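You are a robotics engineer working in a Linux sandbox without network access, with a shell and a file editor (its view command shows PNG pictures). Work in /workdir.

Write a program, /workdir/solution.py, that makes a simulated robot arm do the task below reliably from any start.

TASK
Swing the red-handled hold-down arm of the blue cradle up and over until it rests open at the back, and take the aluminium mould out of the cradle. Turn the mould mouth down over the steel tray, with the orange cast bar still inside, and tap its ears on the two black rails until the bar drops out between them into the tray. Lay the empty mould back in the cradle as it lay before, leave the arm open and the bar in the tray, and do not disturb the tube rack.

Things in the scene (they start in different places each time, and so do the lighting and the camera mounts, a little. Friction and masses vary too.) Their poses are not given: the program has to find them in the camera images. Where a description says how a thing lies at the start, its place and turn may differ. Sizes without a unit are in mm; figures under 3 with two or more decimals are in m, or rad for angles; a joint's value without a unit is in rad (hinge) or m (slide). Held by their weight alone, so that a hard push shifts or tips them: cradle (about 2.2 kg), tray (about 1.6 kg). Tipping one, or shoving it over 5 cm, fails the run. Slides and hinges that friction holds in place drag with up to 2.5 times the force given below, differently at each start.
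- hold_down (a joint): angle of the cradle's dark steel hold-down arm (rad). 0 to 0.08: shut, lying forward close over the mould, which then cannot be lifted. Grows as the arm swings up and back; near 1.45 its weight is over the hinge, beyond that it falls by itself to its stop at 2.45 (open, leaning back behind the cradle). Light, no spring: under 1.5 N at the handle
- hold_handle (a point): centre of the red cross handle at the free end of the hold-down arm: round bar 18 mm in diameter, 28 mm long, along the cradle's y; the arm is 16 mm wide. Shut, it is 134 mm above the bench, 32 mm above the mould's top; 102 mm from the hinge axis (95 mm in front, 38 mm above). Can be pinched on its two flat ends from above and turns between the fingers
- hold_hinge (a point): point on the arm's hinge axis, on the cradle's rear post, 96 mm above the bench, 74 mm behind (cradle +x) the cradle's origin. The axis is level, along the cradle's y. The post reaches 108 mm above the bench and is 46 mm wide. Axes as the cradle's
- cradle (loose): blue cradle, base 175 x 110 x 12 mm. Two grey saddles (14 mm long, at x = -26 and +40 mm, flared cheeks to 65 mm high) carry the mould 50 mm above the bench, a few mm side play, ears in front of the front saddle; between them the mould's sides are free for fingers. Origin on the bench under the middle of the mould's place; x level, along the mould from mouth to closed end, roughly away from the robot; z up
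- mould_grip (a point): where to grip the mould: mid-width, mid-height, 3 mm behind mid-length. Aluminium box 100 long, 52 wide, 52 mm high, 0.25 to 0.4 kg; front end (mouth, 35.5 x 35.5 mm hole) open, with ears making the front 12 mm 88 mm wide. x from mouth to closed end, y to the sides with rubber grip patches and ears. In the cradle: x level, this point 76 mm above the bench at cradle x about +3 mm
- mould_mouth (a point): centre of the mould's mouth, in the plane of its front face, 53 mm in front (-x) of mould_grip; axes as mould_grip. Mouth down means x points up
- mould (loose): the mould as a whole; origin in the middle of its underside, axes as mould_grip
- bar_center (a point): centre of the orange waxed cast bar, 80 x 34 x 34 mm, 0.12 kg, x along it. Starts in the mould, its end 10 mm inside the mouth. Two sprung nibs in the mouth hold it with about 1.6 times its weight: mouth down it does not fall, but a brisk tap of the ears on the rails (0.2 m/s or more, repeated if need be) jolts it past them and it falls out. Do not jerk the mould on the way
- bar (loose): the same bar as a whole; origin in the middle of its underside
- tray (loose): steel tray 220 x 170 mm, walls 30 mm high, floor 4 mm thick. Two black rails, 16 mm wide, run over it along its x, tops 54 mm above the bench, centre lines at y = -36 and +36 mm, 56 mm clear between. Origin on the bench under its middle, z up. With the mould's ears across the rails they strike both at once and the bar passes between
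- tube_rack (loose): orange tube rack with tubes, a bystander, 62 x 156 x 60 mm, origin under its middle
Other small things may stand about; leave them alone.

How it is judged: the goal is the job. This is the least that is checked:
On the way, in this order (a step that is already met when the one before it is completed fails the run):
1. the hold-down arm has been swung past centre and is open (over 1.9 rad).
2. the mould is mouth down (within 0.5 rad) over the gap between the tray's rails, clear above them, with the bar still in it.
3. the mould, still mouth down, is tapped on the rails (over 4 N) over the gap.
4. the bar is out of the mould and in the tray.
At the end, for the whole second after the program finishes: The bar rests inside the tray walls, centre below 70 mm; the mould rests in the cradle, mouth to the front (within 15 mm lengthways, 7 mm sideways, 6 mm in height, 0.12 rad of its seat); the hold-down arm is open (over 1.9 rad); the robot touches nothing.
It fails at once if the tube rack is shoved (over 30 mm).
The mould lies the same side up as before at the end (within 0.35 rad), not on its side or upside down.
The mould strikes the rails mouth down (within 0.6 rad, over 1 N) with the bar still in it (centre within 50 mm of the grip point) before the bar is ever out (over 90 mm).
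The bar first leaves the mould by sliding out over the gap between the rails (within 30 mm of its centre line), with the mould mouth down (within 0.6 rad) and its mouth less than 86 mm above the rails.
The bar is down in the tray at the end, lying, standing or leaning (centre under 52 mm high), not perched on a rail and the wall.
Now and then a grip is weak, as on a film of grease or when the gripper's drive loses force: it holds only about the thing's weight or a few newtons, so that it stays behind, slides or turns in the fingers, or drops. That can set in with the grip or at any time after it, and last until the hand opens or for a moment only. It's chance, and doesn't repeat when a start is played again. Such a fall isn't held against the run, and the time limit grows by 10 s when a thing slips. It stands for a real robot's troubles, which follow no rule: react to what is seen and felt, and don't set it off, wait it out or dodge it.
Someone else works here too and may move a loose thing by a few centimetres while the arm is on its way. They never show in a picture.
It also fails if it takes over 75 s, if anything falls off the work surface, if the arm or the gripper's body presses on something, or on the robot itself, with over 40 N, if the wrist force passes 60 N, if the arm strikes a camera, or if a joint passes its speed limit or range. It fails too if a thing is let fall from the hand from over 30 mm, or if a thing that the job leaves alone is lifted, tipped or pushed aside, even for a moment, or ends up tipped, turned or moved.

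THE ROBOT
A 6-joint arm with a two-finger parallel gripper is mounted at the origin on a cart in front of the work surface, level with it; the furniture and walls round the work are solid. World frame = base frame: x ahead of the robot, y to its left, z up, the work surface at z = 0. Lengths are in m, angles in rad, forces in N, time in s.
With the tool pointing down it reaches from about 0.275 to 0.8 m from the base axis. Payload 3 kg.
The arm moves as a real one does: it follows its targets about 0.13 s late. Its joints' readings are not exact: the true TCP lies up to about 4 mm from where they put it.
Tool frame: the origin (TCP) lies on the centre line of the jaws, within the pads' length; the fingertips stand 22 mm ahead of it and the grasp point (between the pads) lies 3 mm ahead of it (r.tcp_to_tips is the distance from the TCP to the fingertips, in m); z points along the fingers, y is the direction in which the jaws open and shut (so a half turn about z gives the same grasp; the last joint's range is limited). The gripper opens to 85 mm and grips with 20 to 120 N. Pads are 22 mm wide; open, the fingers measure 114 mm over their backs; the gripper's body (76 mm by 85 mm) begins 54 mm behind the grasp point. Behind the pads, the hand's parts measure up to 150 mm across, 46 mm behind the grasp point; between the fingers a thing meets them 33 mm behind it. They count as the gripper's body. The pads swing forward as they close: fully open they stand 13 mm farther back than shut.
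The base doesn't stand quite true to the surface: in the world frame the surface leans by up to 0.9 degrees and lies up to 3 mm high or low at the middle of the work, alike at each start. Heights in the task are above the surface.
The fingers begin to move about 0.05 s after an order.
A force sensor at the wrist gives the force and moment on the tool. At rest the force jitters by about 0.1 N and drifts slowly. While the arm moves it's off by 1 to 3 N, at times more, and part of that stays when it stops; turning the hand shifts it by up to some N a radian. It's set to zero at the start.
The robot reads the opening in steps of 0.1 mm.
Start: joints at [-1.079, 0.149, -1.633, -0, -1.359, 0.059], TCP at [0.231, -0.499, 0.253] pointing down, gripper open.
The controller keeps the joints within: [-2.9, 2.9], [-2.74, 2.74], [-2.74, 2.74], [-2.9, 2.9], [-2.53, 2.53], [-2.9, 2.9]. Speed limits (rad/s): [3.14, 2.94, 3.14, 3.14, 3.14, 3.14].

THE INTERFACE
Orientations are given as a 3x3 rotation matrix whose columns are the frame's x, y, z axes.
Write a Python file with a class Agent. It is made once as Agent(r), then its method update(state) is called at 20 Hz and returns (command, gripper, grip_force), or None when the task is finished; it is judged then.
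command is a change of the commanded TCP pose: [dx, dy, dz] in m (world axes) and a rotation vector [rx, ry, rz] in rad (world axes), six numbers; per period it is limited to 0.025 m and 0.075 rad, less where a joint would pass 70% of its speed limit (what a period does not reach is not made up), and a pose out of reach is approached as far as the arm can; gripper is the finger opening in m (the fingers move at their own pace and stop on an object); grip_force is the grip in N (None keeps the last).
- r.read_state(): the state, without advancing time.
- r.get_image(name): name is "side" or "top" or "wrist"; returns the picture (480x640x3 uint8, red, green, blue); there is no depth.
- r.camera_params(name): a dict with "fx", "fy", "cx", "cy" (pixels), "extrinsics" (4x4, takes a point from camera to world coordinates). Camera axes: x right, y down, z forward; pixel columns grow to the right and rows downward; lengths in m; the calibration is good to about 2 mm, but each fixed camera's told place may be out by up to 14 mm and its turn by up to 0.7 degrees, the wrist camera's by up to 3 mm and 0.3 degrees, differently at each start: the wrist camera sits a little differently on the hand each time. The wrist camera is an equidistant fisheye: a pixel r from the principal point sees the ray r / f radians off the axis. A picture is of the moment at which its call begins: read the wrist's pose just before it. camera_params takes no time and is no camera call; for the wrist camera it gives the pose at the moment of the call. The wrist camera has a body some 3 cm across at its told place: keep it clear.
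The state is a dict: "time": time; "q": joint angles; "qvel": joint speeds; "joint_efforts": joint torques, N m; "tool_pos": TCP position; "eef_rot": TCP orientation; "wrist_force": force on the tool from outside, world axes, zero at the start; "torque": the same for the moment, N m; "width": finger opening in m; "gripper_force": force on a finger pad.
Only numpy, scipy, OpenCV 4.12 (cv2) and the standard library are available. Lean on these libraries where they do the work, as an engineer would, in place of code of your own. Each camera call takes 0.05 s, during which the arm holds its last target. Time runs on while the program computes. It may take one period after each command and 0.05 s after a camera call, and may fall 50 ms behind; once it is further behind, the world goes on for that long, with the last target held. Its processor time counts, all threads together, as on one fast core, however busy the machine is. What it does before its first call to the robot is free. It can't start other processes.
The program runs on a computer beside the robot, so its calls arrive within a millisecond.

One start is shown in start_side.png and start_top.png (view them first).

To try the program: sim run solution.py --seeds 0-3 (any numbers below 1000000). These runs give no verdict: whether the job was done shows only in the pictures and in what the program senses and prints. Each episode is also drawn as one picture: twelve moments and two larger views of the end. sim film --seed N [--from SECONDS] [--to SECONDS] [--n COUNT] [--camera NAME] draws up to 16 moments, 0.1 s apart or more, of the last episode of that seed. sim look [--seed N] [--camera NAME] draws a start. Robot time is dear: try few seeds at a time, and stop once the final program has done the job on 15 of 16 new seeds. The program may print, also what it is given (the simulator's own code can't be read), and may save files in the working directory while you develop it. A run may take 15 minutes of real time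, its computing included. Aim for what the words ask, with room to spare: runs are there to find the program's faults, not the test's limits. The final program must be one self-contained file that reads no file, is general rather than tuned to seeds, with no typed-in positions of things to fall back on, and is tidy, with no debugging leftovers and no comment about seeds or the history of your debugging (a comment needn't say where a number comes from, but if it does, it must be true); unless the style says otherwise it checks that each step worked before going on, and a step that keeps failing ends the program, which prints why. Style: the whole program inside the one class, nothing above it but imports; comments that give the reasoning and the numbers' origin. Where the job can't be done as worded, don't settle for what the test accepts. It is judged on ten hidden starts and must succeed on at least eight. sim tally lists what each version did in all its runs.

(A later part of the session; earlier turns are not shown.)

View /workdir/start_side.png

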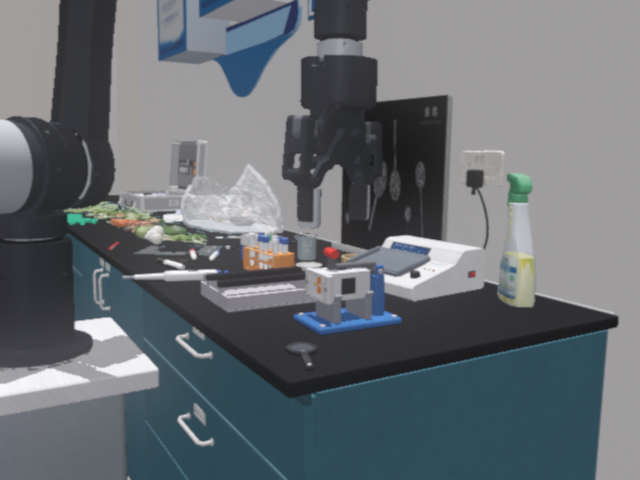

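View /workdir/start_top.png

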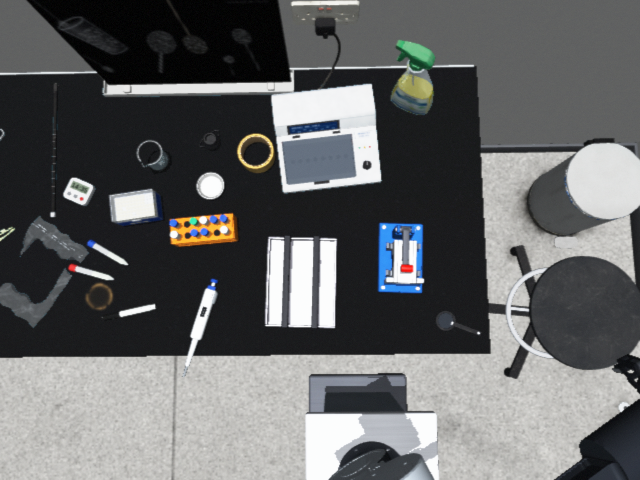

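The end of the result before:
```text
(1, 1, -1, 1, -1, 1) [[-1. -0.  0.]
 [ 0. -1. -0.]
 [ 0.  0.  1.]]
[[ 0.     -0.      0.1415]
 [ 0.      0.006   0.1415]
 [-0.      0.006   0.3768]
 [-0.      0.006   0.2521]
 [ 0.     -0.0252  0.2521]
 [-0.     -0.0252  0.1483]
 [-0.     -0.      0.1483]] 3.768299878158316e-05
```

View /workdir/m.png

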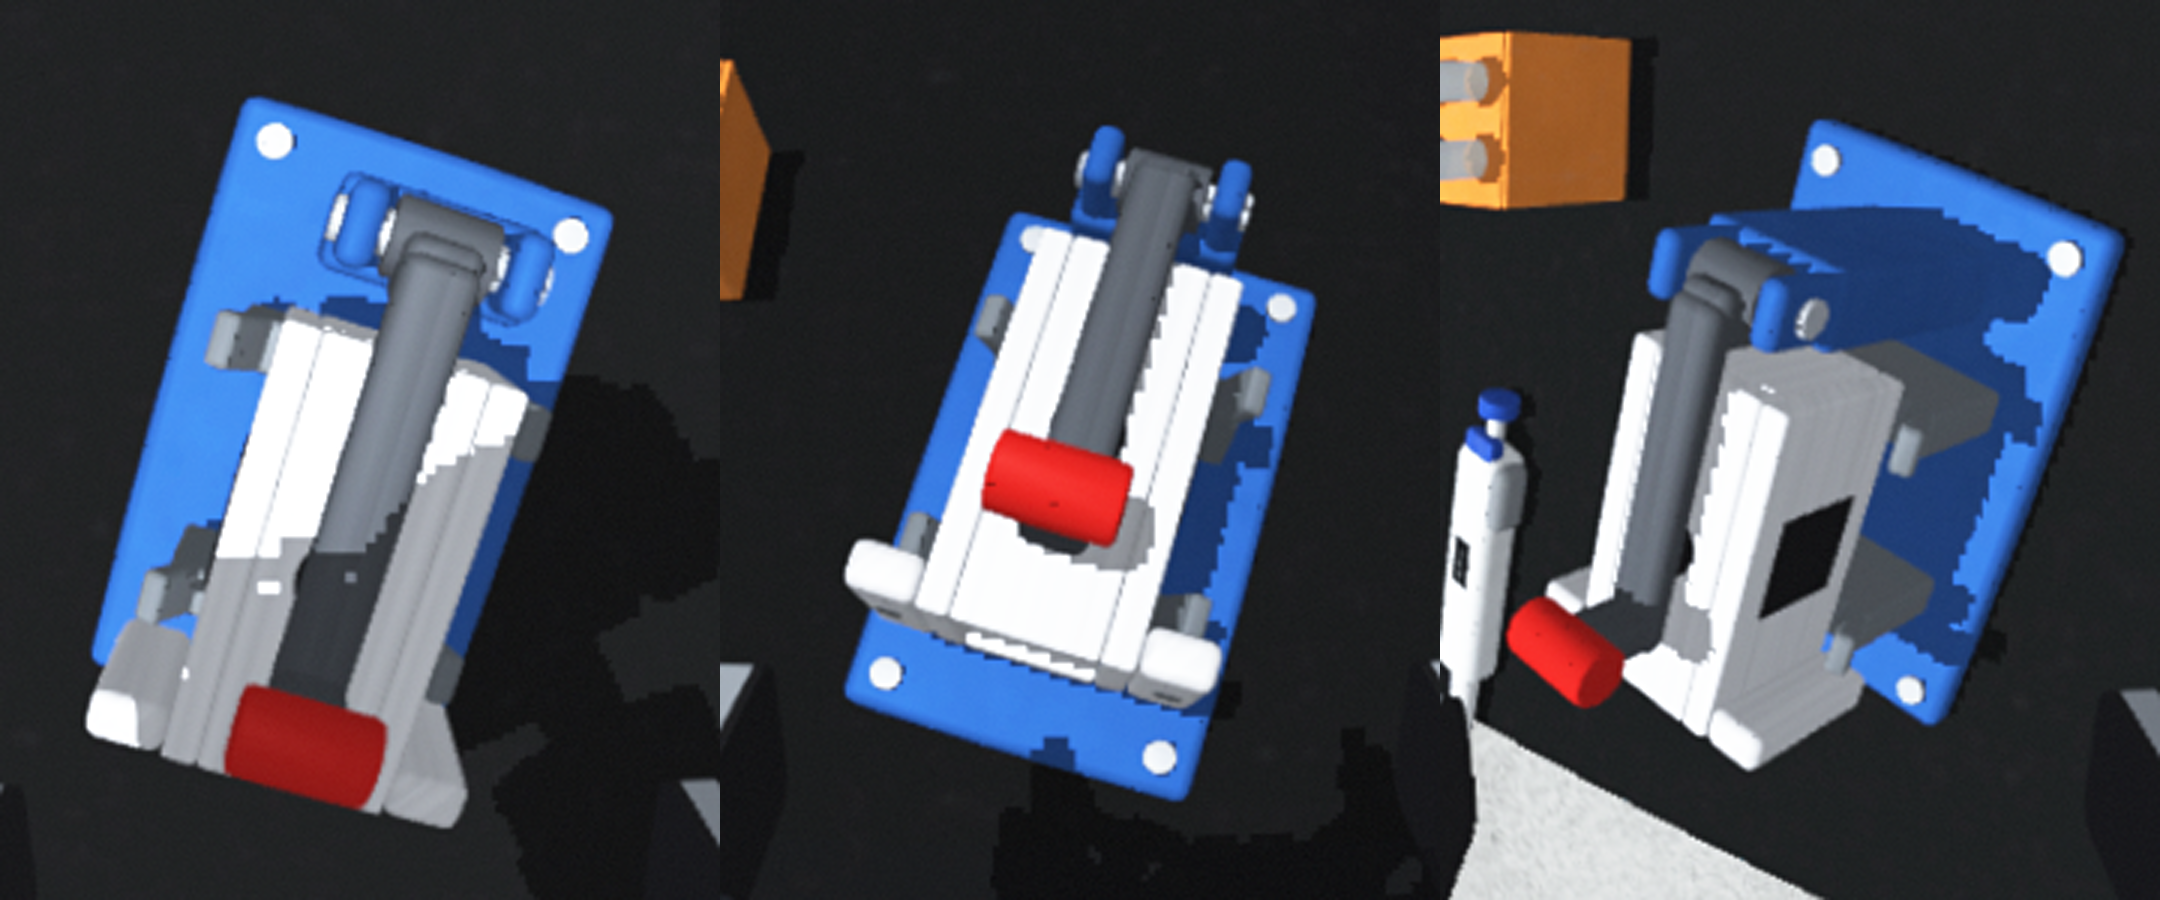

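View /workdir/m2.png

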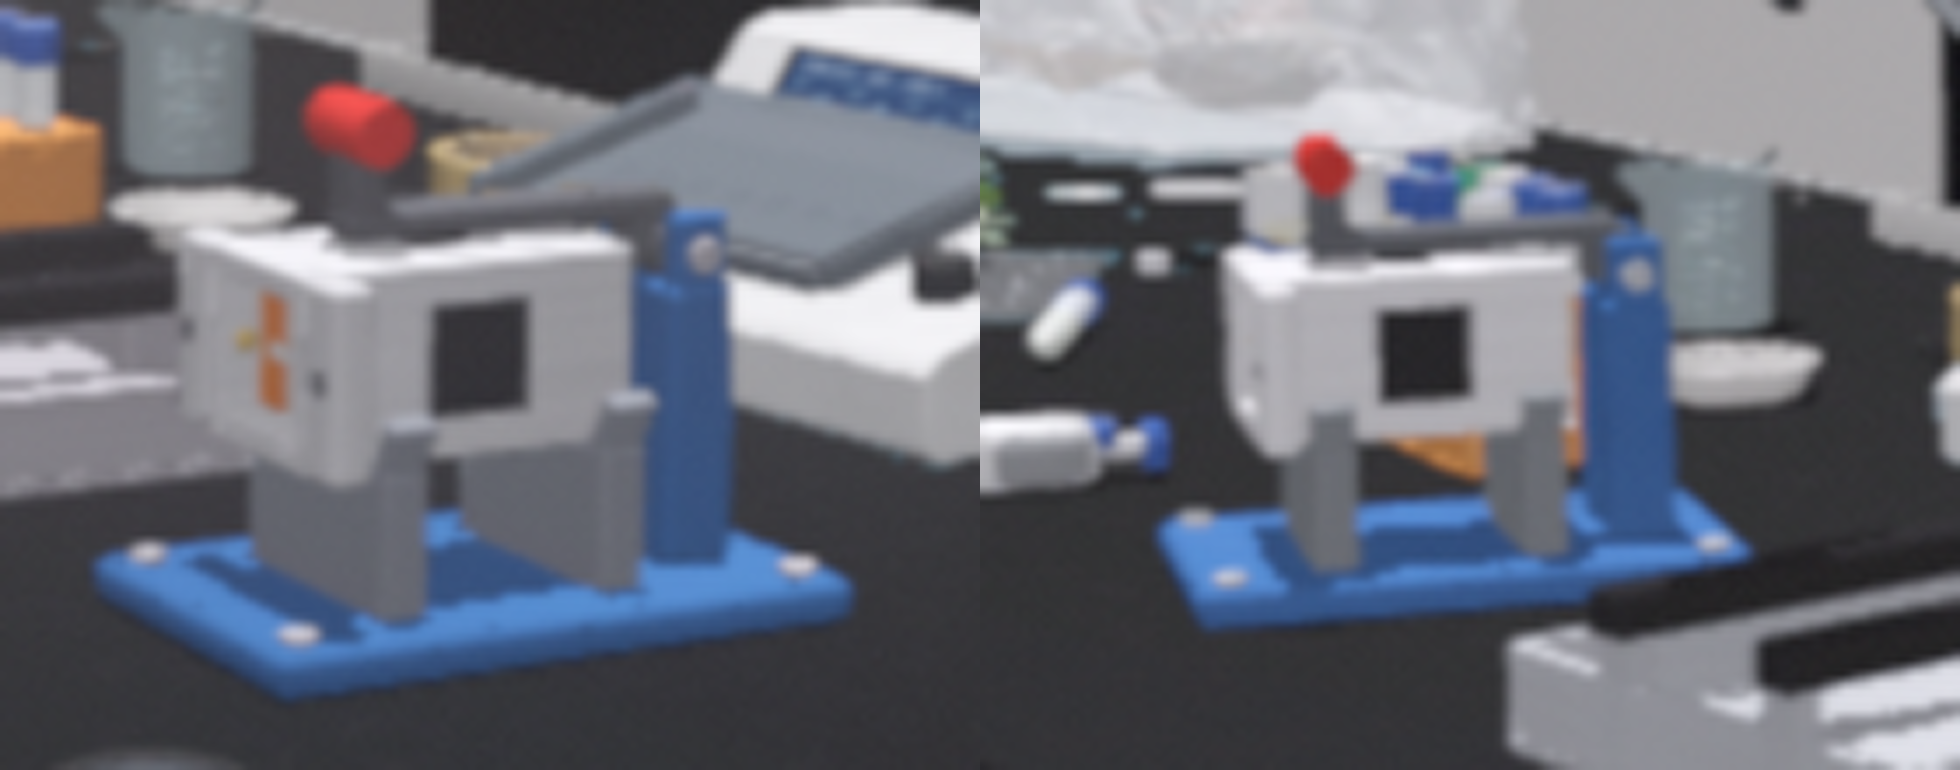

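```bash
cd /workdir; cat > tri.py <<'E'
import pickle,numpy as np,cv2
np.set_printoptions(precision=4,suppress=True,linewidth=160)
log,sh=pickle.load(open('d/e0.pkl','rb'))
def ray(P,u,v):
    x,y=(u-P['cx'])/P['fx'],(v-P['cy'])/P['fy'];t=np.hypot(x,y);E=P['extrinsics']
    return E[:3,3],E[:3,:3]@[x*np.sin(t)/t,y*np.sin(t)/t,np.cos(t)]
def tri(rs):
    A=sum(np.eye(3)-np.outer(d,d) for o,d in rs);b=sum((np.eye(3)-np.outer(d,d))@o for o,d in rs);p=np.linalg.solve(A,b)
    print(p,[round(1e3*np.linalg.norm(np.cross(p-o,d)),2) for o,d in rs]);return p
G={};H=[]
for i in range(4,11):
    _,P,im,_=sh[i];f=im.astype(float)
    blue=((f[...,2]>1.5*f[...,0]+10)&(f[...,2]>1.15*f[...,1])).astype(np.uint8)
    n,l,st,c=cv2.connectedComponentsWithStats(1-blue,connectivity=4)
    for k in range(1,n):
        if 15<st[k,4]<250:
            o,d=ray(P,*c[k]);p=o+d*(.013-o[2])/d[2];print(i,c[k],st[k,4],p,f[l==k].mean(0))
            for g in G:
                if np.linalg.norm(p-g)<.012: G[g].append((o,d));break
            else: G[tuple(p)]=[(o,d)]
    red=(f[...,0]>2.5*f[...,1])&(f[...,0]>70)
    if i<9:
        n,l,st,c=cv2.connectedComponentsWithStats(red.astype(np.uint8));k=1+st[1:,4].argmax();H.append(ray(P,*c[k]))
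S=np.array([tri(r) for r in G.values() if len(r)>1]);h=tri(H)
print(np.linalg.norm(S[:,None]-S,axis=2))
m=S.mean(0);u,s,vt=np.linalg.svd(S-m);print(vt,(S-m)@vt.T,(h-m)@vt.T)
a=[cv2.resize(cv2.imread(f'd/e0_{i}.png')[y:y+300,x:x+w],None,fx=3,fy=3,interpolation=cv2.INTER_CUBIC) for i,x,y,w in [(9,220,40,280),(6,460,80,180),(3,20,60,220)]]
cv2.imwrite('m.png',np.hstack(a))
E
python3 tri.py
```

View /workdir/m.png

```text
4 [19.3426 96.4537] 108 [0.6247 0.5797 0.013 ] [125.787  131.963  140.3241]
4 [304.4103 102.5   ] 78 [0.5764 0.2071 0.013 ] [237.5385 243.7179 250.6026]
4 [320.5 123. ] 34 [0.555  0.1907 0.013 ] [204.3235 213.2059 227.5   ]
4 [383.4533 127.3333] 75 [0.5518 0.1255 0.013 ] [231.2667 239.0667 248.68  ]
4 [372.6  140.05] 20 [0.5381 0.1367 0.013 ] [148.6  163.5  190.95]
5 [301.3448  96.5862] 116 [0.5764 0.2067 0.013 ] [240.7931 245.2759 250.2241]
5 [321.6885 121.9016] 61 [0.5554 0.1902 0.013 ] [207.0164 215.377  227.1475]
5 [399.789  128.1193] 109 [0.5519 0.1256 0.013 ] [236.4862 241.7615 248.2477]
5 [391.7778 145.1111] 18 [0.5374 0.1321 0.013 ] [168.     188.4444 221.6667]
6 [ 28.9866 150.0536] 224 [0.628  0.5793 0.013 ] [116.9554 122.1473 127.4107]
6 [386.5139 192.1806] 72 [0.5507 0.1259 0.013 ] [210.6667 219.3194 231.4583]
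6 [254.9381 314.0928] 97 [0.4321 0.2496 0.013 ] [225.9588 232.3299 240.866 ]
6 [346.0891 341.9307] 101 [0.4078 0.1687 0.013 ] [224.1089 230.9901 240.505 ]
7 [299.9424  47.9353] 139 [0.5777 0.207  0.013 ] [120.259  127.8705 140.036 ]
7 [405.6667  79.9912] 114 [0.5531 0.1254 0.013 ] [121.7895 129.2281 140.7895]
7 [258.8657 189.9552] 67 [0.4322 0.2514 0.013 ] [219.7463 228.209  238.5821]
8 [338.3537 133.    ] 82 [0.5759 0.207  0.013 ] [217.2561 225.5366 236.1829]
8 [417.9429 165.7429] 105 [0.5516 0.1251 0.013 ] [231.9429 237.     242.6476]
8 [333.3529 185.9748] 119 [0.525  0.2124 0.013 ] [127.9328 135.9916 149.5126]
8 [366.4118 309.6618] 68 [0.4073 0.1688 0.013 ] [217.2941 225.7059 236.2206]
9 [99.0725 49.3913] 69 [0.576  0.2051 0.013 ] [216.5217 224.1014 233.6957]
9 [83.9    92.6111] 90 [0.5306 0.206  0.013 ] [120.5111 127.4111 138.3111]
9 [157.561   94.4024] 82 [0.5514 0.1232 0.013 ] [230.7195 236.2683 242.9146]
9 [ 84.2069 218.3966] 58 [0.4073 0.1671 0.013 ] [216.3966 223.6724 233.4655]
10 [ 73.8333 300.5278] 36 [0.576  0.2042 0.013 ] [194.5556 203.3333 215.9444]
10 [ 63.8391 311.069 ] 87 [0.5631 0.2151 0.013 ] [109.4368 115.8046 126.3793]
10 [132.5652 329.6377] 69 [0.5505 0.1229 0.013 ] [209.971  217.8116 228.971 ]
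[0.6234 0.5721 0.0198] [np.float64(0.54), np.float64(0.54)]
[0.5765 0.207  0.0109] [np.float64(0.2), np.float64(0.3), np.float64(0.37), np.float64(1.39), np.float64(0.52), np.float64(0.95)]
[0.5531 0.1916 0.1178] [np.float64(0.05), np.float64(0.05)]
[0.5516 0.125  0.0104] [np.float64(0.25), np.float64(0.3), np.float64(0.44), np.float64(0.35), np.float64(1.16), np.float64(0.67), np.float64(0.72)]
[0.5403 0.1493 0.098 ] [np.float64(0.09), np.float64(0.09)]
[0.4321 0.2506 0.0128] [np.float64(0.91), np.float64(0.91)]
[0.4074 0.1683 0.0127] [np.float64(0.54), np.float64(0.59), np.float64(0.97)]
[0.5426 0.1397 0.1068] [np.float64(0.54), np.float64(0.54)]
[0.4566 0.1974 0.1324] [np.float64(0.32), np.float64(0.51), np.float64(0.4), np.float64(0.52), np.float64(0.43)]
[[0.     0.3682 0.3992 0.4529 0.438  0.3742 0.458  0.4484]
 [0.3682 0.     0.1105 0.0857 0.1106 0.1508 0.1735 0.122 ]
 [0.3992 0.1105 0.     0.1264 0.0484 0.1706 0.1812 0.054 ]
 [0.4529 0.0857 0.1264 0.     0.0916 0.1733 0.1507 0.098 ]
 [0.438  0.1106 0.0484 0.0916 0.     0.1709 0.1592 0.0132]
 [0.3742 0.1508 0.1706 0.1733 0.1709 0.     0.0859 0.1826]
 [0.458  0.1735 0.1812 0.1507 0.1592 0.0859 0.     0.1673]
 [0.4484 0.122  0.054  0.098  0.0132 0.1826 0.1673 0.    ]]
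[[-0.2438 -0.9651  0.0956]
 [ 0.8727 -0.1754  0.4556]
 [ 0.4229 -0.1945 -0.885 ]] [[-0.3605  0.009  -0.0018]
 [ 0.0025  0.028   0.0573]
 [ 0.0333  0.059  -0.0442]
 [ 0.0876  0.0205  0.0632]
 [ 0.0753  0.0463 -0.0238]
 [-0.0042 -0.1047 -0.0139]
 [ 0.0812 -0.112  -0.0082]
 [ 0.0848  0.054  -0.0288]] [ 0.0526 -0.0195 -0.099 ]
```

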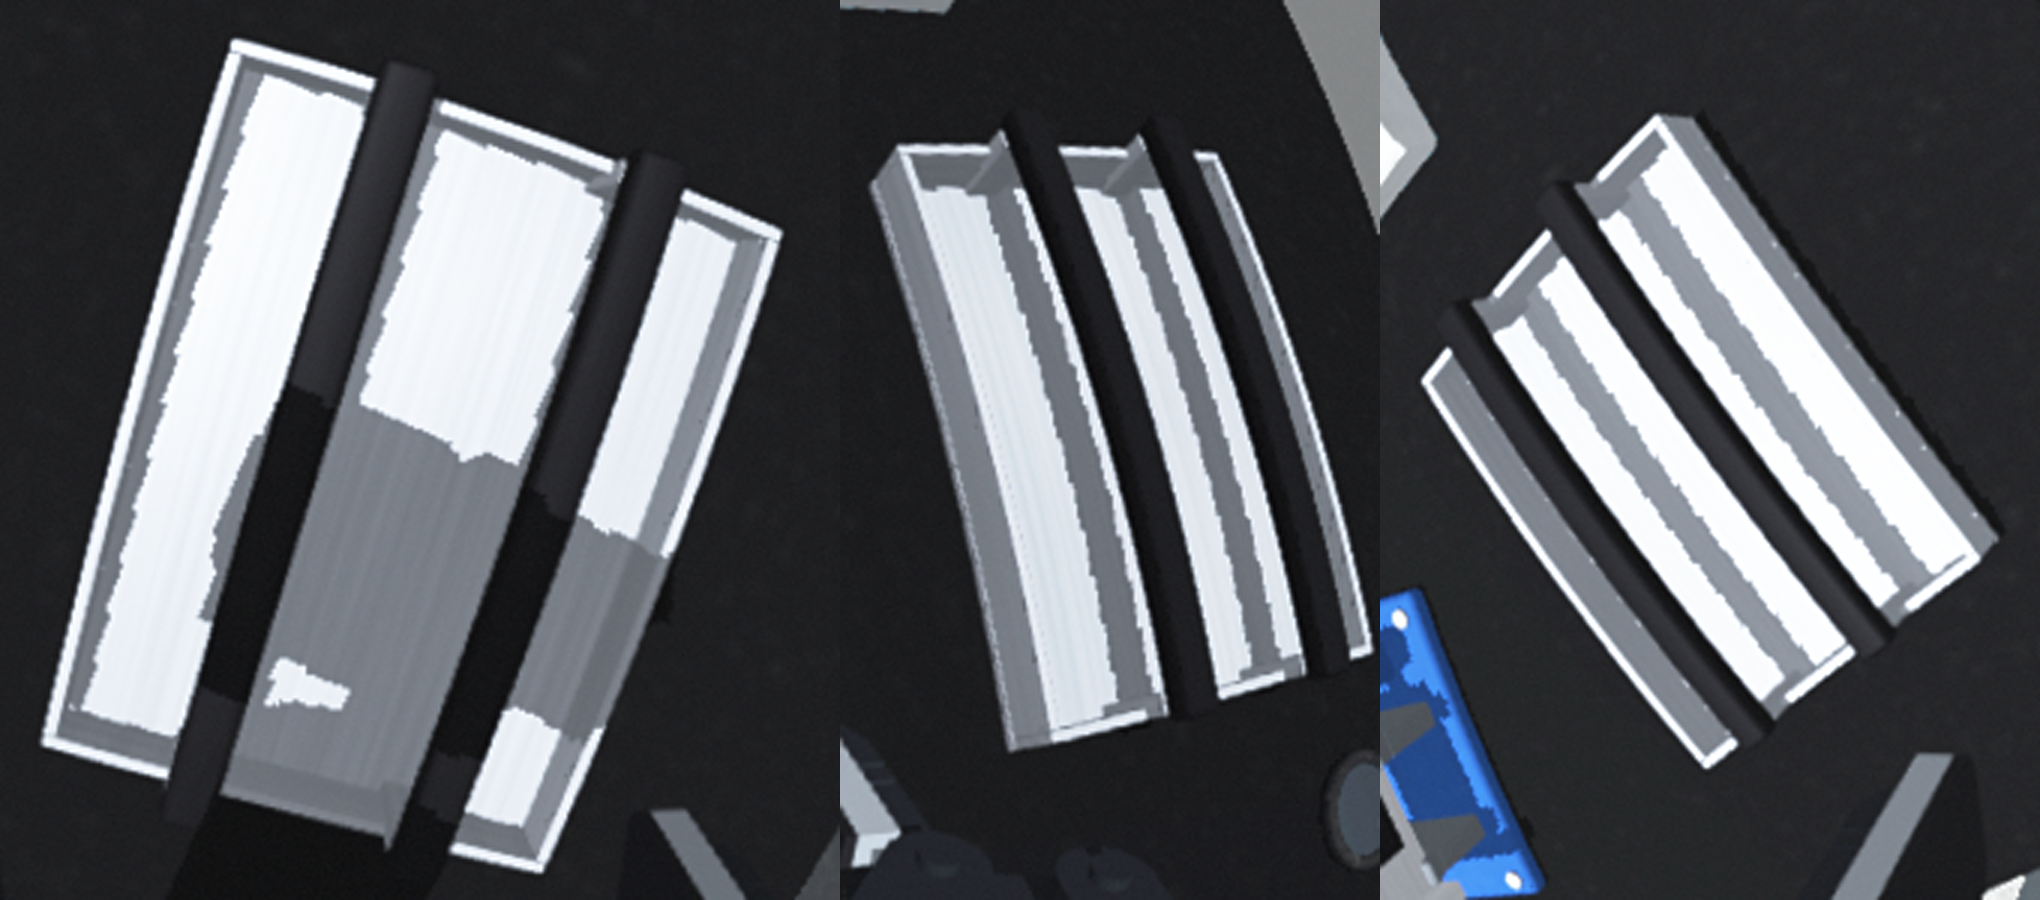

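```bash
cd /workdir; cat > vis.py <<'E'
import numpy as np, cv2
from scipy.spatial.transform import Rotation
from scipy.ndimage import map_coordinates
from types import SimpleNamespace
class V:
    CRADLE = [((0.0175, 0, 0.006), (0.0875, 0.055, 0.006), 1)]
    TRAY = [((0, 0, 0.015), (0.110, 0.085, 0.015), 1),
            ((0, 0.036, 0.049), (0.110, 0.008, 0.005), -1),
            ((0, -0.036, 0.049), (0.110, 0.008, 0.005), -1)]
    MOULD = [((-0.003, 0, 0), (0.050, 0.026, 0.026), 1),
             ((-0.047, 0, 0), (0.006, 0.044, 0.026), 1)]
    SCREWS = np.array([(0.0175 + x, y, 0.0133) for x in (-0.0755, 0.0755) for y in (-0.043, 0.043)])
    @staticmethod
    def pose(p=(0, 0, 0), rotvec=(0, 0, 0)):
        T = np.eye(4)
        T[:3, :3] = cv2.Rodrigues(np.array(rotvec, float))[0]
        T[:3, 3] = p
        return T
    @staticmethod
    def apply(T, points):
        return np.asarray(points) @ T[:3, :3].T + T[:3, 3]
    def project(self, view, points):
        c = (points - view.T[:3, 3]) @ view.T[:3, :3]
        if view.fisheye:
            rho = np.hypot(c[..., 0], c[..., 1]) + 1e-12
            scale = np.arctan2(rho, c[..., 2]) / rho
        else:
            scale = 1 / c[..., 2]
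        return c[..., :2] * scale[..., None] * view.f + view.c
    def on_plane(self, view, pixels, z):
        xy = (np.atleast_2d(pixels) - view.c) / view.f
        rho = np.linalg.norm(xy, axis=1, keepdims=True) + 1e-12
        rays = np.c_[xy, rho / np.tan(rho) if view.fisheye else np.ones(len(xy))] @ view.T[:3, :3].T
        return view.T[:3, 3] + rays * (z - view.T[2, 3]) / rays[:, 2:]
    @staticmethod
    def mask(view, colour):
        ranges = {"blue": [((100, 130, 60), (115, 255, 255))],
                  "metal": [((0, 0, 75), (180, 70, 255))],
                  "red": [((0, 160, 60), (5, 255, 255)), ((174, 160, 60), (180, 255, 255))],
                  "orange": [((7, 120, 80), (22, 255, 255))]}[colour]
        return np.max([cv2.inRange(view.hsv, lo, hi) for lo, hi in ranges], axis=0) // 255
    def outline(self, view, model, T, spacing=0.005):
        eye = self.apply(np.linalg.inv(T), view.T[:3, 3])
        points, normals = [], []
        for centre, half, sign in model:
            centre, half = np.array(centre), np.array(half)
            for k, i, j in ((0, 1, 2), (1, 2, 0), (2, 0, 1)):
                for a, b in ((1, 1), (1, -1), (-1, 1), (-1, -1)):
                    if (a * (eye - centre)[i] > half[i]) == (b * (eye - centre)[j] > half[j]) or (sign < 0 and half[k] < 0.01):
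                        continue
                    along = np.arange(spacing / 2 - half[k], half[k], spacing)
                    p = np.zeros((len(along), 3))
                    p[:, k], p[:, i], p[:, j] = along, a * half[i], b * half[j]
                    n = np.cross(p + centre - eye, np.eye(3)[k])
                    n *= sign * np.sign((n * p).sum(1, keepdims=True)) / np.linalg.norm(n, axis=1, keepdims=True)
                    points.append(p + centre)
                    normals.append(n)
        return np.vstack(points), np.vstack(normals)
    @staticmethod
    def sample(image, pixels):
        p = pixels.reshape(-1, pixels.shape[-2], 2).astype(np.float32)
        return cv2.remap(image, p, None, cv2.INTER_LINEAR, borderValue=np.nan).reshape(pixels.shape[:-1])
    def search(self, view, image, model, T, reach, turn, step=0.005):
        p, n = self.outline(view, model, T, 0.012)
        grid = np.arange(-reach, reach + 1e-6, step)
        shifts = np.array([(x, y, 0) for x in grid for y in grid])
        best = (-1, T)
        for yaw in np.linspace(-turn, turn, 2 * int(turn / 0.06) + 1):
            turned = T @ self.pose(rotvec=(0, 0, yaw))
            inner, outer = (self.sample(image, self.project(view, self.apply(turned, p + d * n) + shifts[:, None])) for d in (-0.8*step, 0.8*step))
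            score = np.nan_to_num(inner - outer).mean(1)
            if score.max() > best[0]:
                best = (score.max(), self.pose(shifts[score.argmax()]) @ turned)
        return best
    def refine(self, view, image, model, T, sigma, spans=(8, 5, 3, 3)):
        p, n = self.outline(view, model, T)
        sigma = np.array(sigma, float); x = np.zeros(6)
        def pixels(x, p=p):
            return self.project(view, self.apply(T @ self.pose(*(x * sigma).reshape(2, 3)), p))
        for span in spans:
            uv = pixels(x)
            out = pixels(x, p + 1e-4 * n) - uv
            out /= np.linalg.norm(out, axis=1, keepdims=True)
            s = np.arange(-span, span + 1.0)
            profile = self.sample(image, uv[:, None] + s[:, None] * out[:, None])
            seen = np.isfinite(profile).all(1)
            fall = np.clip(-np.diff(np.nan_to_num(profile), axis=1), 0, None)
            ok = seen & (abs(fall.sum(1) - 1) < 0.2)
            miss = (fall @ (s[1:] - 0.5))[ok] / fall.sum(1)[ok]
            J = np.stack([((pixels(x + 0.01 * e) - uv) * out).sum(1)[ok] / 0.01 for e in np.eye(6)], 1)
            dx = np.zeros(6)
            for scale in (span, 2, 1, 0.7):
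                w = 1 / (1 + ((miss - J @ dx) / scale) ** 2)
                dx = np.linalg.solve((J.T * w) @ J + np.eye(6), (J.T * w) @ miss - x)
            x += dx
        good = (abs(miss - J @ dx) < 1.5).sum()
        return T @ self.pose(*(x * sigma).reshape(2, 3)), good / max(seen.sum(), 0.3 * len(p))
def mk(n,P,im):
    return SimpleNamespace(T=np.array(P['extrinsics']),f=np.array([P['fx'],P['fy']]),c=np.array([P['cx'],P['cy']]),fisheye=n=='wrist',hsv=cv2.cvtColor(im,cv2.COLOR_RGB2HSV),rgb=im)
if __name__=='__main__':
    import pickle,time
    np.set_printoptions(precision=4,suppress=True,linewidth=160)
    log,sh=pickle.load(open('d/e0.pkl','rb'));a=V()
    for name,model,col,T0 in [('tray',a.TRAY,'metal',a.pose((.52,-.06,0))),('cr',a.CRADLE,'blue',a.pose((.48,.19,0)))]:
      for i in [0,3,4,5,6,7,8,9,10]:
        v=mk(*sh[i][:3]);t=time.time();m=a.mask(v,col).astype(np.float32)
        sc,T=a.search(v,m,model,T0,.05,.4);t1=time.time()
        T,q=a.refine(v,m,model,T,[.01,.01,.004,0,0,.1])
        print(name,i,round(sc,2),T[:3,3],round(np.arctan2(T[1,0],T[0,0]),4),round(q,2),round(t1-t,3),round(time.time()-t1,3))
E
python3 vis.py
```

```text
tray 0 0.8 [ 0.5368 -0.078   0.011 ] 0.1055 0.94 0.152 0.007
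tray 3 0.84 [ 0.5283 -0.0793 -0.0037] 0.1114 0.76 0.189 0.007
tray 4 0.87 [ 0.5279 -0.0809 -0.0061] 0.1111 0.9 0.168 0.007
tray 5 0.64 [ 0.5281 -0.0819 -0.0073] 0.1102 0.86 0.205 0.007
tray 6 0.86 [ 0.53   -0.0824 -0.0096] 0.114 0.91 0.181 0.007
tray 7 0.6 [ 0.5272 -0.0823 -0.0054] 0.1091 0.87 0.194 0.007
tray 8 0.34 [ 0.5278 -0.0799 -0.005 ] 0.1119 0.88 0.171 0.006
tray 9 0.89 [ 0.5275 -0.0816 -0.0059] 0.1115 0.85 0.195 0.006
tray 10 0.59 [ 0.5292 -0.0804 -0.0088] 0.1132 0.63 0.182 0.006
cr 0 0.85 [0.4859 0.1959 0.0082] -0.2996 0.97 0.042 0.004
cr 3 0.54 [ 0.4762  0.1992 -0.0024] -0.2934 0.67 0.049 0.004
cr 4 0.68 [ 0.475   0.1934 -0.0046] -0.2949 0.78 0.048 0.004
cr 5 0.66 [ 0.475   0.1932 -0.0059] -0.2939 0.73 0.049 0.004
cr 6 0.65 [ 0.4761  0.1928 -0.0075] -0.2907 0.82 0.055 0.005
cr 7 0.61 [ 0.4732  0.1943 -0.0047] -0.2966 0.64 0.053 0.004
cr 8 0.61 [ 0.4737  0.1972 -0.0058] -0.293 0.63 0.051 0.004
cr 9 0.59 [ 0.4739  0.196  -0.0071] -0.2963 0.64 0.049 0.004
cr 10 0.32 [ 0.4755  0.1967 -0.0078] -0.2898 0.32 0.051 0.004
```

```bash
cd /workdir; sed '/^if __name__/,$d' vis.py > ex1.py; cat >> ex1.py <<'E'
import pickle
np.set_printoptions(precision=4,suppress=True,linewidth=160)
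class Agent(V):
    LINKS=np.array([(0,0,.283),(0,.018,0),(0,0,.3768),(0,0,.5042),(0,-.0504,0),(0,0,.2966)])
    AXES=np.array([(0,0,1),(0,1,0),(0,-1,0),(0,0,1),(0,-1,0),(0,0,1)])
    DOWN=np.diag([1.,-1,-1,1])
    def __init__(s,r):
        s.r=r; s.g=s.run(); s.log=[]; s.sh=[]; s.w=.085; s.f=20
    def update(s,st):
        s.st=st
        o=next(s.g,None); s.log.append(dict(st,cmd=s.T.copy()))
        if o is None or len(s.log)%100==0: pickle.dump((s.log,s.sh),open('d/e1.pkl','wb'))
        return o
    def look(s,n):
        p=s.r.camera_params(n); st=s.r.read_state(); im=s.r.get_image(n); s.sh.append((n,p,im,st)); return mk(n,p,im)
    def fk(s,q):
        T=np.eye(4)
        for l,a,x in zip(s.LINKS,s.AXES,q): T=T@s.pose(l,a*x)
        return T@np.diag([-1.,-1,1,1])
    def delta(s,A,B): return np.r_[B[:3,3]-A[:3,3],Rotation.from_matrix(B[:3,:3]@A[:3,:3].T).as_rotvec()]
    def step(s,T):
        d=s.delta(s.T,T); s.T=T
        return d,s.w,s.f
    def wait(s,t):
        for i in range(round(t*20)): yield s.step(s.T)
    def path(s,fn,t):
        n=int(np.ceil(t*20))
        for i in range(1,n+1): yield s.step(fn(.5-.5*np.cos(np.pi*i/n)))
    def move(s,T,v=.25):
        A=s.T; d=s.delta(A,T)
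        def fn(u):
            X=s.pose(rotvec=u*d[3:])@A; X[:3,3]=A[:3,3]+u*d[:3]; return X
        yield from s.path(fn,.3+max(np.linalg.norm(d[:3])/v,np.linalg.norm(d[3:])/.8))
    def fit(s,v,col,model,T,reach=.05,turn=.2):
        m=s.mask(v,col).astype(np.float32); sc,T=s.search(v,m,model,T,reach,turn); T,q=s.refine(v,m,model,T,[.01,.01,.002*v.fisheye,0,0,.1]); print(col,round(sc,2),round(q,2),T[:3,3],np.arctan2(T[1,0],T[0,0])); return T
    def pr(s,n): print(n,round(s.st['time'],2),s.st['tool_pos']-s.T[:3,3],s.st['q'],s.st['wrist_force'],s.st['torque'],s.st['width'],s.st['gripper_force'])
    def run(s):
        P=s.pose
        s.T=np.eye(4); s.T[:3,:3]=s.st['eef_rot']; s.T[:3,3]=s.st['tool_pos']; print(s.delta(s.T,s.fk(s.st['q'])))
        CR=[((0.0175, 0, 0.006), (0.087, 0.0545, 0.005), 1)]
        v=s.look('top'); C=s.fit(v,'blue',CR,P((.48,.19,0)),turn=.4); Tr=s.fit(v,'metal',s.TRAY,P((.52,-.06,0)))
        yield from s.move(P((.42,-.25,.26),(0,0,-.6))@s.DOWN,.4)
        yield from s.move(C@P((-.03,0,.2))@s.DOWN,.4); yield from s.wait(.4)
        v=s.look('wrist'); C=s.fit(v,'blue',CR,C)
        def arc(a): return C@P((.074,0,.096),(0,a,0))@P((-.095,0,.038),(0,-a,0))@P((0,0,.009))@s.DOWN
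        s.w=.05
        yield from s.move(arc(.02)); yield from s.wait(.3); s.look('wrist'); s.pr('pre')
        s.w=0.02
        for i in range(8): yield from s.wait(.1); s.pr('pinch')
        s.look('wrist')
        yield from s.path(lambda u:arc(.02+2.33*u),2.5); yield from s.wait(.2); s.pr('open'); s.look('side')
        s.w=.05; yield from s.wait(.5)
        yield from s.move(P((0,0,.08))@s.T); s.w=.085
        G=P((0,0,.003),(0,.25,0))@P((0,0,.003))@s.DOWN; seat=C@P((.003,0,.076))
        yield from s.move(P((0,0,.12))@seat@G); yield from s.wait(.4)
        v=s.look('wrist'); C=s.fit(v,'blue',CR,C); seat=C@P((.003,0,.076))
        yield from s.move(seat@G,.15); yield from s.wait(.3); s.pr('pre'); s.look('wrist')
        s.w=.03; s.f=80
        for i in range(8): yield from s.wait(.1); s.pr('grip')
        s.look('wrist'); s.look('side')
        yield from s.move(P((0,0,.075))@s.T,.12); yield from s.wait(.4); s.pr('lift')
        v=s.look('wrist'); s.fit(v,'blue',CR,C); s.fit(v,'metal',s.TRAY,Tr); up=s.T
        p=s.apply(Tr,(.04,0,.15)); r=np.hypot(*p[:2]); yaw=np.arctan2(p[1],p[0])+np.arcsin(.0324/r)
        flat=P(p,(0,0,yaw))@G; down=P(p,(0,0,yaw))@P(rotvec=(0,-np.pi/2,0))@G
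        yield from s.move(flat); yield from s.wait(.4); s.pr('over')
        v=s.look('wrist'); Tr=s.fit(v,'metal',s.TRAY,Tr)
        yield from s.move(down); s.pr('turned')
        def at(h): return Tr@P((.04,0,.107+h),(0,-np.pi/2,0))@G
        yield from s.move(at(.03)); yield from s.wait(.5); s.pr('ready'); [s.look(n) for n in ('wrist','side','top')]
        yield from s.move(at(.01)); yield from s.wait(.3); f0=s.st['wrist_force'][2]; h=.01
        while s.st['wrist_force'][2]-f0<5 and h>-.015:
            h-=.0005; yield s.step(at(h))
        hc=s.st['tool_pos'][2]-at(0)[2,3]; print('contact',h,hc)
        for i in range(8): yield from s.wait(.05); s.pr('press')
        for vv,over in [(.2,0.0),(.25,.001),(.3,.002)]:
            yield from s.move(at(hc+.04)); yield from s.wait(.5); s.pr('above'); s.look('side')
            h=hc+.04
            while h>hc-over:
                h=max(h-vv*.05,hc-over); yield s.step(at(h)); s.pr('dn')
            for i in range(6): yield from s.wait(.05); s.pr('tap')
        yield from s.move(at(hc+.05)); yield from s.wait(.5); s.pr('above'); [s.look(n) for n in ('wrist','side','top')]
        yield from s.move(P((0,0,.015))@down); yield from s.move(P((0,0,.015))@flat); s.look('wrist'); yield from s.move(up); yield from s.wait(.4); s.pr('up'); [s.look(n) for n in ('wrist','side','top')]
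        yield from s.move(seat@G,.1); yield from s.wait(.4); s.pr('seat'); s.w=.085; yield from s.wait(.6); yield from s.move(P((0,0,.12))@s.T)
E
sim run ex1.py --seeds 0
```

```text
seed 0: stopped at 26.79 s: the force at the wrist passed 60 N (26.79 s)
  peaks (forces smoothed over 0.04 s; joint_speed as a share of its limit): {'wrist_N': 60.78, 'joint_speed': 0.49}
  printed:
    [-0.0001  0.0001 -0.     -0.      0.     -0.    ]
    blue 0.79 0.97 [0.4864 0.1961 0.    ] -0.29488610153845624
    metal 0.8 0.95 [ 0.5378 -0.0795  0.    ] 0.10621310582744267
    blue 0.75 0.75 [ 0.4753  0.1938 -0.0019] -0.29381839742118254
    pre 3.95 [-0.      0.0012  0.0007] [ 0.48    0.1111 -1.905   0.     -1.1245  0.7725] [-5.4823 -0.9111 -0.173 ] [-0.0267  0.185   0.037 ] 0.050052 0.0
    pinch 4.1 [0.0005 0.0002 0.0007] [ 0.4785  0.1111 -1.905  -0.0014 -1.1243  0.7722] [-5.3955 -1.0108 -0.1738] [-0.0326  0.1805  0.0371] 0.044118 0.0
    pinch 4.2 [ 0.0002 -0.0005  0.0004] [ 0.4778  0.111  -1.9059 -0.0019 -1.125   0.7722] [-13.8996 -15.2392  13.0184] [-2.6098  1.6159 -0.0769] 0.029282999999999997 6.982479393482208
    pinch 4.3 [ 0.0004 -0.0005  0.0004] [ 0.4777  0.111  -1.906  -0.0021 -1.124   0.7723] [-6.9976  1.8978 12.7836] [ 0.4671  0.489  -0.1635] 0.027347999999999997 25.157683789730072
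    pinch 4.4 [ 0.0004 -0.0005  0.0004] [ 0.4777  0.111  -1.906  -0.0021 -1.124   0.7723] [-7.2269  2.0555 12.9681] [ 0.5179  0.503  -0.1452] 0.027347999999999997 25.174936652183533
    pinch 4.5 [ 0.0004 -0.0005  0.0004] [ 0.4777  0.111  -1.906  -0.0021 -1.124   0.7723] [-7.0872  2.0398 12.9446] [ 0.5236  0.5047 -0.1549] 0.027347999999999997 25.176648795604706
    pinch 4.6 [ 0.0004 -0.0005  0.0004] [ 0.4777  0.111  -1.906  -0.0021 -1.124   0.7723] [-7.1079  2.0913 12.8793] [ 0.5174  0.5052 -0.128 ] 0.027347999999999997 25.176708698272705
    pinch 4.7 [ 0.0004 -0.0005  0.0004] [ 0.4777  0.111  -1.906  -0.0021 -1.124   0.7723] [-7.2105  2.1329 12.9211] [ 0.5099  0.4905 -0.1424] 0.027347999999999997 25.17568141222
    pinch 4.8 [ 0.0004 -0.0005  0.0004] [ 0.4777  0.111  -1.906  -0.0021 -1.124   0.7723] [-7.0983  2.0798 12.8479] [ 0.5159  0.5024 -0.1238] 0.027347999999999997 25.17673283815384
    open 7.55 [ 0.0018 -0.0014  0.0042] [ 0.2724  0.4901 -1.4262 -0.0023 -1.2218  0.568 ] [ 1.4079 -2.8286  6.4705] [-0.1692 -0.689  -0.0522] 0.027347999999999997 27.810964286327362
    blue 0.7 0.74 [ 0.4735  0.1958 -0.0018] -0.2989367899162482
    pre 11.6 [ 0.0001 -0.0002  0.0005] [ 0.3616  0.3889 -1.7159  0.1606 -1.2391  0.5928] [-5.3613 -1.0352  1.2423] [-0.0634  0.0281  0.0336] 0.08501099999999999 0.0
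    grip 11.75 [ 0.0001 -0.0002  0.0005] [ 0.3616  0.3889 -1.7159  0.1606 -1.2389  0.5927] [-5.2329 -1.1596  1.2789] [-0.0777  0.0166  0.0529] 0.07946399999999999 0.0
    grip 11.85 [ 0.0001 -0.0002  0.0005] [ 0.3616  0.3889 -1.7159  0.1606 -1.2389  0.5927] [-5.3115 -1.0788  1.3006] [-0.0759  0.0259  0.051 ] 0.06579 0.0
    grip 11.95 [ 0.0002 -0.0002  0.0007] [ 0.3616  0.3888 -1.7156  0.1605 -1.2393  0.5927] [-2.3034 -1.4807 46.3222] [ 0.8828  1.1231 -0.1141] 0.051342 65.55731534957886
    grip 12.05 [ 0.0003 -0.0001  0.0008] [ 0.3616  0.3887 -1.7156  0.1606 -1.2389  0.5927] [-4.3324  0.0043 25.4908] [0.7581 0.7542 0.0312] 0.051212999999999995 85.6094241142273
    grip 12.15 [ 0.0003 -0.0001  0.0008] [ 0.3616  0.3887 -1.7156  0.1606 -1.2389  0.5927] [-4.1888 -0.0803 25.4422] [0.7409 0.7559 0.0318] 0.051212999999999995 85.61114430427551
    grip 12.25 [ 0.0003 -0.0001  0.0008] [ 0.3616  0.3887 -1.7156  0.1606 -1.2389  0.5927] [-4.1489 -0.0501 25.4469] [0.7353 0.7616 0.0278] 0.051212999999999995 85.61149477958679
    grip 12.35 [ 0.0003 -0.0001  0.0008] [ 0.3616  0.3887 -1.7156  0.1606 -1.2389  0.5927] [-4.1305 -0.1133 25.4031] [0.7387 0.7582 0.0235] 0.051212999999999995 85.61148762702942
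    grip 12.45 [ 0.0003 -0.0001  0.0008] [ 0.3616  0.3887 -1.7156  0.1606 -1.2389  0.5927] [-4.2299 -0.1247 25.4741] [0.7431 0.7668 0.037 ] 0.051212999999999995 85.61100125312805
    lift 13.9 [-0.0001 -0.0002  0.0004] [ 0.3616  0.2961 -1.6682  0.1549 -1.378   0.6156] [-5.1653 -1.2183 -2.4917] [-0.1207 -0.1301  0.0697] 0.051212999999999995 83.61904263496399
    blue 0.48 0.48 [ 0.4736  0.1958 -0.0027] -0.30057354189148106
    metal 0.24 0.78 [ 0.5272 -0.0815 -0.0061] 0.11094395313728002
    over 15.85 [-0.0001  0.0003  0.0008] [-0.0734  0.4989 -1.4151 -0.     -1.4763 -0.0002] [-6.0126 -1.8856 -2.3383] [-0.0618 -0.1184  0.0514] 0.051212999999999995 83.61042737960815
    metal 0.44 0.43 [ 0.5281 -0.0804 -0.0039] 0.11091861115249076
    turned 18.2 [0.0029 0.0016 0.0036] [-0.0743  0.0662 -2.5183 -0.0101  0.7517  0.0005] [-2.0301 -2.8122 -8.9322] [ 0.0445  1.4481 -0.0556] 0.051212999999999995 83.50611805915833
    ready 19.25 [ 0.0009 -0.0007  0.0016] [-0.2853  0.1633 -2.5402 -0.4861  0.9256  0.2045] [-2.2799 -2.5694 -8.3092] [-0.2279  1.4346 -0.0511] 0.051212999999999995 83.52376341819763
    contact -0.00900000000000001 -0.00592114295049416
    press 22.05 [ 0.0009 -0.0003  0.0031] [-0.2823  0.3147 -2.5063 -0.4477  1.0337  0.1415] [-4.5392 -2.3246  1.9102] [0.3691 0.053  0.0999] 0.051212999999999995 84.31737184524536
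    press 22.1 [ 0.0011 -0.0003  0.003 ] [-0.2823  0.3163 -2.5056 -0.4473  1.0355  0.1411] [-4.7995 -2.3415  3.5397] [ 0.471  -0.121   0.1111] 0.051212999999999995 84.39528465270996
    press 22.15 [ 0.0013 -0.0003  0.003 ] [-0.2822  0.3172 -2.5052 -0.4471  1.0366  0.1409] [-4.9481 -2.1905  3.8444] [ 0.4945 -0.1989  0.1174] 0.051212999999999995 84.42283987998962
    press 22.2 [ 0.0013 -0.0003  0.003 ] [-0.2822  0.3175 -2.505  -0.4471  1.037   0.1407] [-4.8743 -2.1785  4.0243] [ 0.5177 -0.2149  0.1449] 0.051212999999999995 84.43369388580322
    press 22.25 [ 0.0013 -0.0003  0.003 ] [-0.2822  0.3176 -2.505  -0.447   1.0371  0.1407] [-5.1082 -2.2511  3.9637] [ 0.5269 -0.2064  0.1533] 0.051212999999999995 84.4316017627716
    press 22.3 [ 0.0013 -0.0003  0.003 ] [-0.2822  0.3176 -2.505  -0.447   1.0371  0.1406] [-5.0976 -2.1034  4.0621] [ 0.5164 -0.1904  0.1557] 0.051212999999999995 84.43266749382019
    press 22.35 [ 0.0013 -0.0003  0.003 ] [-0.2822  0.3176 -2.505  -0.447   1.0371  0.1406] [-5.1079 -2.0306  4.0489] [ 0.5099 -0.2027  0.1494] 0.051212999999999995 84.43443417549133
    press 22.4 [ 0.0013 -0.0003  0.003 ] [-0.2822  0.3176 -2.505  -0.447   1.0371  0.1406] [-5.1455 -2.1533  4.1012] [ 0.5248 -0.2054  0.1484] 0.051212999999999995 84.43559288978577
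    above 23.4 [0.0005 0.0015 0.0001] [-0.2822  0.1504 -2.5439 -0.4908  0.9159  0.2124] [-2.4664 -2.4436 -8.2845] [-0.2267  1.4296 -0.0392] 0.051212999999999995 83.9154303073883
    dn 23.5 [0.0005 0.0016 0.0104] [-0.2822  0.1495 -2.5442 -0.4912  0.9157  0.2125] [-2.3602 -2.2124 -7.9555] [-0.2126  1.3903 -0.0166] 0.051212999999999995 83.91470432281494
    dn 23.55 [0.0003 0.0015 0.0195] [-0.2825  0.1516 -2.5441 -0.4911  0.9165  0.211 ] [-1.299  -3.3061 -5.6347] [-0.23    1.1521 -0.1543] 0.051212999999999995 83.90154361724854
    dn 23.6 [-0.0009  0.0026  0.0247] [-0.2826  0.1661 -2.5437 -0.4902  0.9279  0.1998] [-2.1642 -2.0703 -7.2121] [-0.2333  1.3581  0.0665] 0.051212999999999995 83.91055583953857
    dn 23.65 [-0.0017  0.003   0.0274] [-0.2826  0.1945 -2.5399 -0.4831  0.9508  0.1859] [-3.2623 -2.3699 -7.5024] [-0.1942  1.3377  0.0062] 0.051212999999999995 83.91074180603027
    tap 23.7 [-0.0021  0.0026  0.018 ] [-0.2827  0.231  -2.5327 -0.4728  0.9766  0.171 ] [-3.4414 -2.402  -7.8787] [-0.2246  1.3986 -0.0388] 0.051212999999999995 83.91623139381409
    tap 23.75 [-0.0026  0.0023  0.0083] [-0.2827  0.2657 -2.5251 -0.4646  0.9974  0.1599] [-2.6637 -2.2905 -9.4386] [-0.2331  1.5636 -0.055 ] 0.051212999999999995 83.92467856407166
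    tap 23.8 [-0.0034  0.0022  0.0009] [-0.2827  0.288  -2.5206 -0.4605  1.0077  0.1535] [ -2.0786  -1.9758 -10.6881] [-0.2553  1.6488 -0.0302] 0.051212999999999995 83.92617344856262
    tap 23.85 [-0.0028  0.0021  0.    ] [-0.2827  0.2975 -2.5174 -0.4577  1.0182  0.1512] [-4.0607 -1.1802 -3.3269] [0.193  0.4872 0.1763] 0.051212999999999995 84.22524690628052
    tap 23.9 [-0.0022  0.0017  0.0001] [-0.2827  0.3001 -2.5157 -0.4563  1.0206  0.1479] [-2.631  -2.1988 -6.4545] [-0.0718  1.0742  0.0321] 0.051212999999999995 83.90035629272461
    tap 23.95 [-0.0019  0.0014  0.0003] [-0.2827  0.3002 -2.515  -0.4553  1.0205  0.1465] [-2.0668 -2.5496 -8.4405] [-0.2319  1.4134 -0.0385] 0.051212999999999995 83.91411066055298
    above 24.95 [ 0.0002 -0.0004  0.    ] [-0.2857  0.1503 -2.544  -0.4911  0.9156  0.2126] [-2.5036 -2.4213 -8.4078] [-0.2213  1.4386 -0.0353] 0.051212999999999995 83.91067385673523
    dn 25.05 [ 0.0001 -0.0004  0.0123] [-0.2857  0.1503 -2.5443 -0.4913  0.9154  0.2127] [-2.5362 -2.439  -8.5766] [-0.2084  1.464  -0.0385] 0.051212999999999995 83.90953302383423
    dn 25.1 [-0.0002 -0.0001  0.0237] [-0.2857  0.1532 -2.5442 -0.4913  0.9171  0.2098] [-2.0585 -3.3418 -5.9248] [-0.2194  1.1765 -0.1293] 0.051212999999999995 83.89258146286011
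    dn 25.15 [-0.0013  0.001   0.0307] [-0.2857  0.1721 -2.5429 -0.4891  0.9326  0.1962] [-3.1188 -2.6312 -6.3954] [-0.2026  1.2767  0.0283] 0.051212999999999995 83.90247344970703
    dn 25.2 [-0.0018  0.0012  0.0255] [-0.2857  0.2078 -2.5369 -0.4794  0.9613  0.1794] [-2.3237 -2.6341 -6.4513] [-0.2168  1.3185  0.0001] 0.051212999999999995 83.91051650047302
    tap 25.25 [-0.0022  0.0007  0.0147] [-0.2858  0.2489 -2.5283 -0.4684  0.989   0.1649] [-1.2088 -4.1707 -8.4288] [-0.2388  1.4635 -0.0688] 0.051212999999999995 83.91868114471436
    tap 25.3 [-0.0032  0.0005  0.0048] [-0.2858  0.2806 -2.5218 -0.4617  1.0051  0.1558] [ -2.675   -3.0626 -10.0609] [-0.2321  1.645  -0.044 ] 0.051212999999999995 83.92231464385986
    tap 25.35 [-0.0032  0.0005  0.0007] [-0.2858  0.2969 -2.5178 -0.4584  1.0164  0.1531] [-6.0583 -4.3646 20.336 ] [ 1.1887 -3.391  -0.1522] 0.051212999999999995 85.2251672744751
    tap 25.4 [-0.0024  0.0003  0.001 ] [-0.2858  0.3026 -2.5152 -0.4566  1.0244  0.148 ] [-3.7196 -2.6432 -1.9051] [0.1822 0.3081 0.0514] 0.051212999999999995 84.07070517539978
    tap 25.45 [-0.002   0.0001  0.001 ] [-0.2857  0.3034 -2.5143 -0.4561  1.0244  0.1474] [-2.4663 -1.6036 -1.9358] [0.2229 0.2991 0.1426] 0.051212999999999995 84.2158842086792
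    tap 25.5 [-0.0018 -0.0002  0.0011] [-0.2857  0.3034 -2.5139 -0.4552  1.0242  0.1455] [-2.3763 -1.9905 -5.1596] [0.0032 0.863  0.0728] 0.051212999999999995 84.03943061828613
    above 26.5 [ 0.0001 -0.0004 -0.0002] [-0.2857  0.1505 -2.544  -0.4911  0.9155  0.2126] [-2.596  -2.7245 -7.1542] [-0.1996  1.2234 -0.0522] 0.051212999999999995 85.99824070930481
    dn 26.6 [ 0.     -0.0004  0.0148] [-0.2857  0.1503 -2.5442 -0.4913  0.9154  0.2127] [-2.5086 -2.6958 -6.663 ] [-0.1898  1.1849 -0.0449] 0.051212999999999995 85.99895238876343
    dn 26.65 [-0.0003 -0.      0.0282] [-0.2857  0.1544 -2.5442 -0.4913  0.9178  0.2086] [-2.1512 -3.2639 -4.3171] [-0.1775  0.979  -0.1504] 0.051212999999999995 85.98530173301697
    dn 26.7 [-0.0012  0.0011  0.034 ] [-0.2857  0.1777 -2.5418 -0.4876  0.9375  0.1926] [-3.1443 -1.4644 -5.577 ] [-0.1674  1.0984  0.0378] 0.051212999999999995 85.99581956863403
    tap 26.75 [0.0009 0.0011 0.0303] [-0.2858  0.2177 -2.5314 -0.4749  0.9847  0.1709] [-22.696   -3.1554  75.9541] [ -0.0375 -12.0859  -0.1478] 0.051212999999999995 90.14825463294983
seed 0 drawn, picture: /workdir/pics/film_2_0.png
1 run
```

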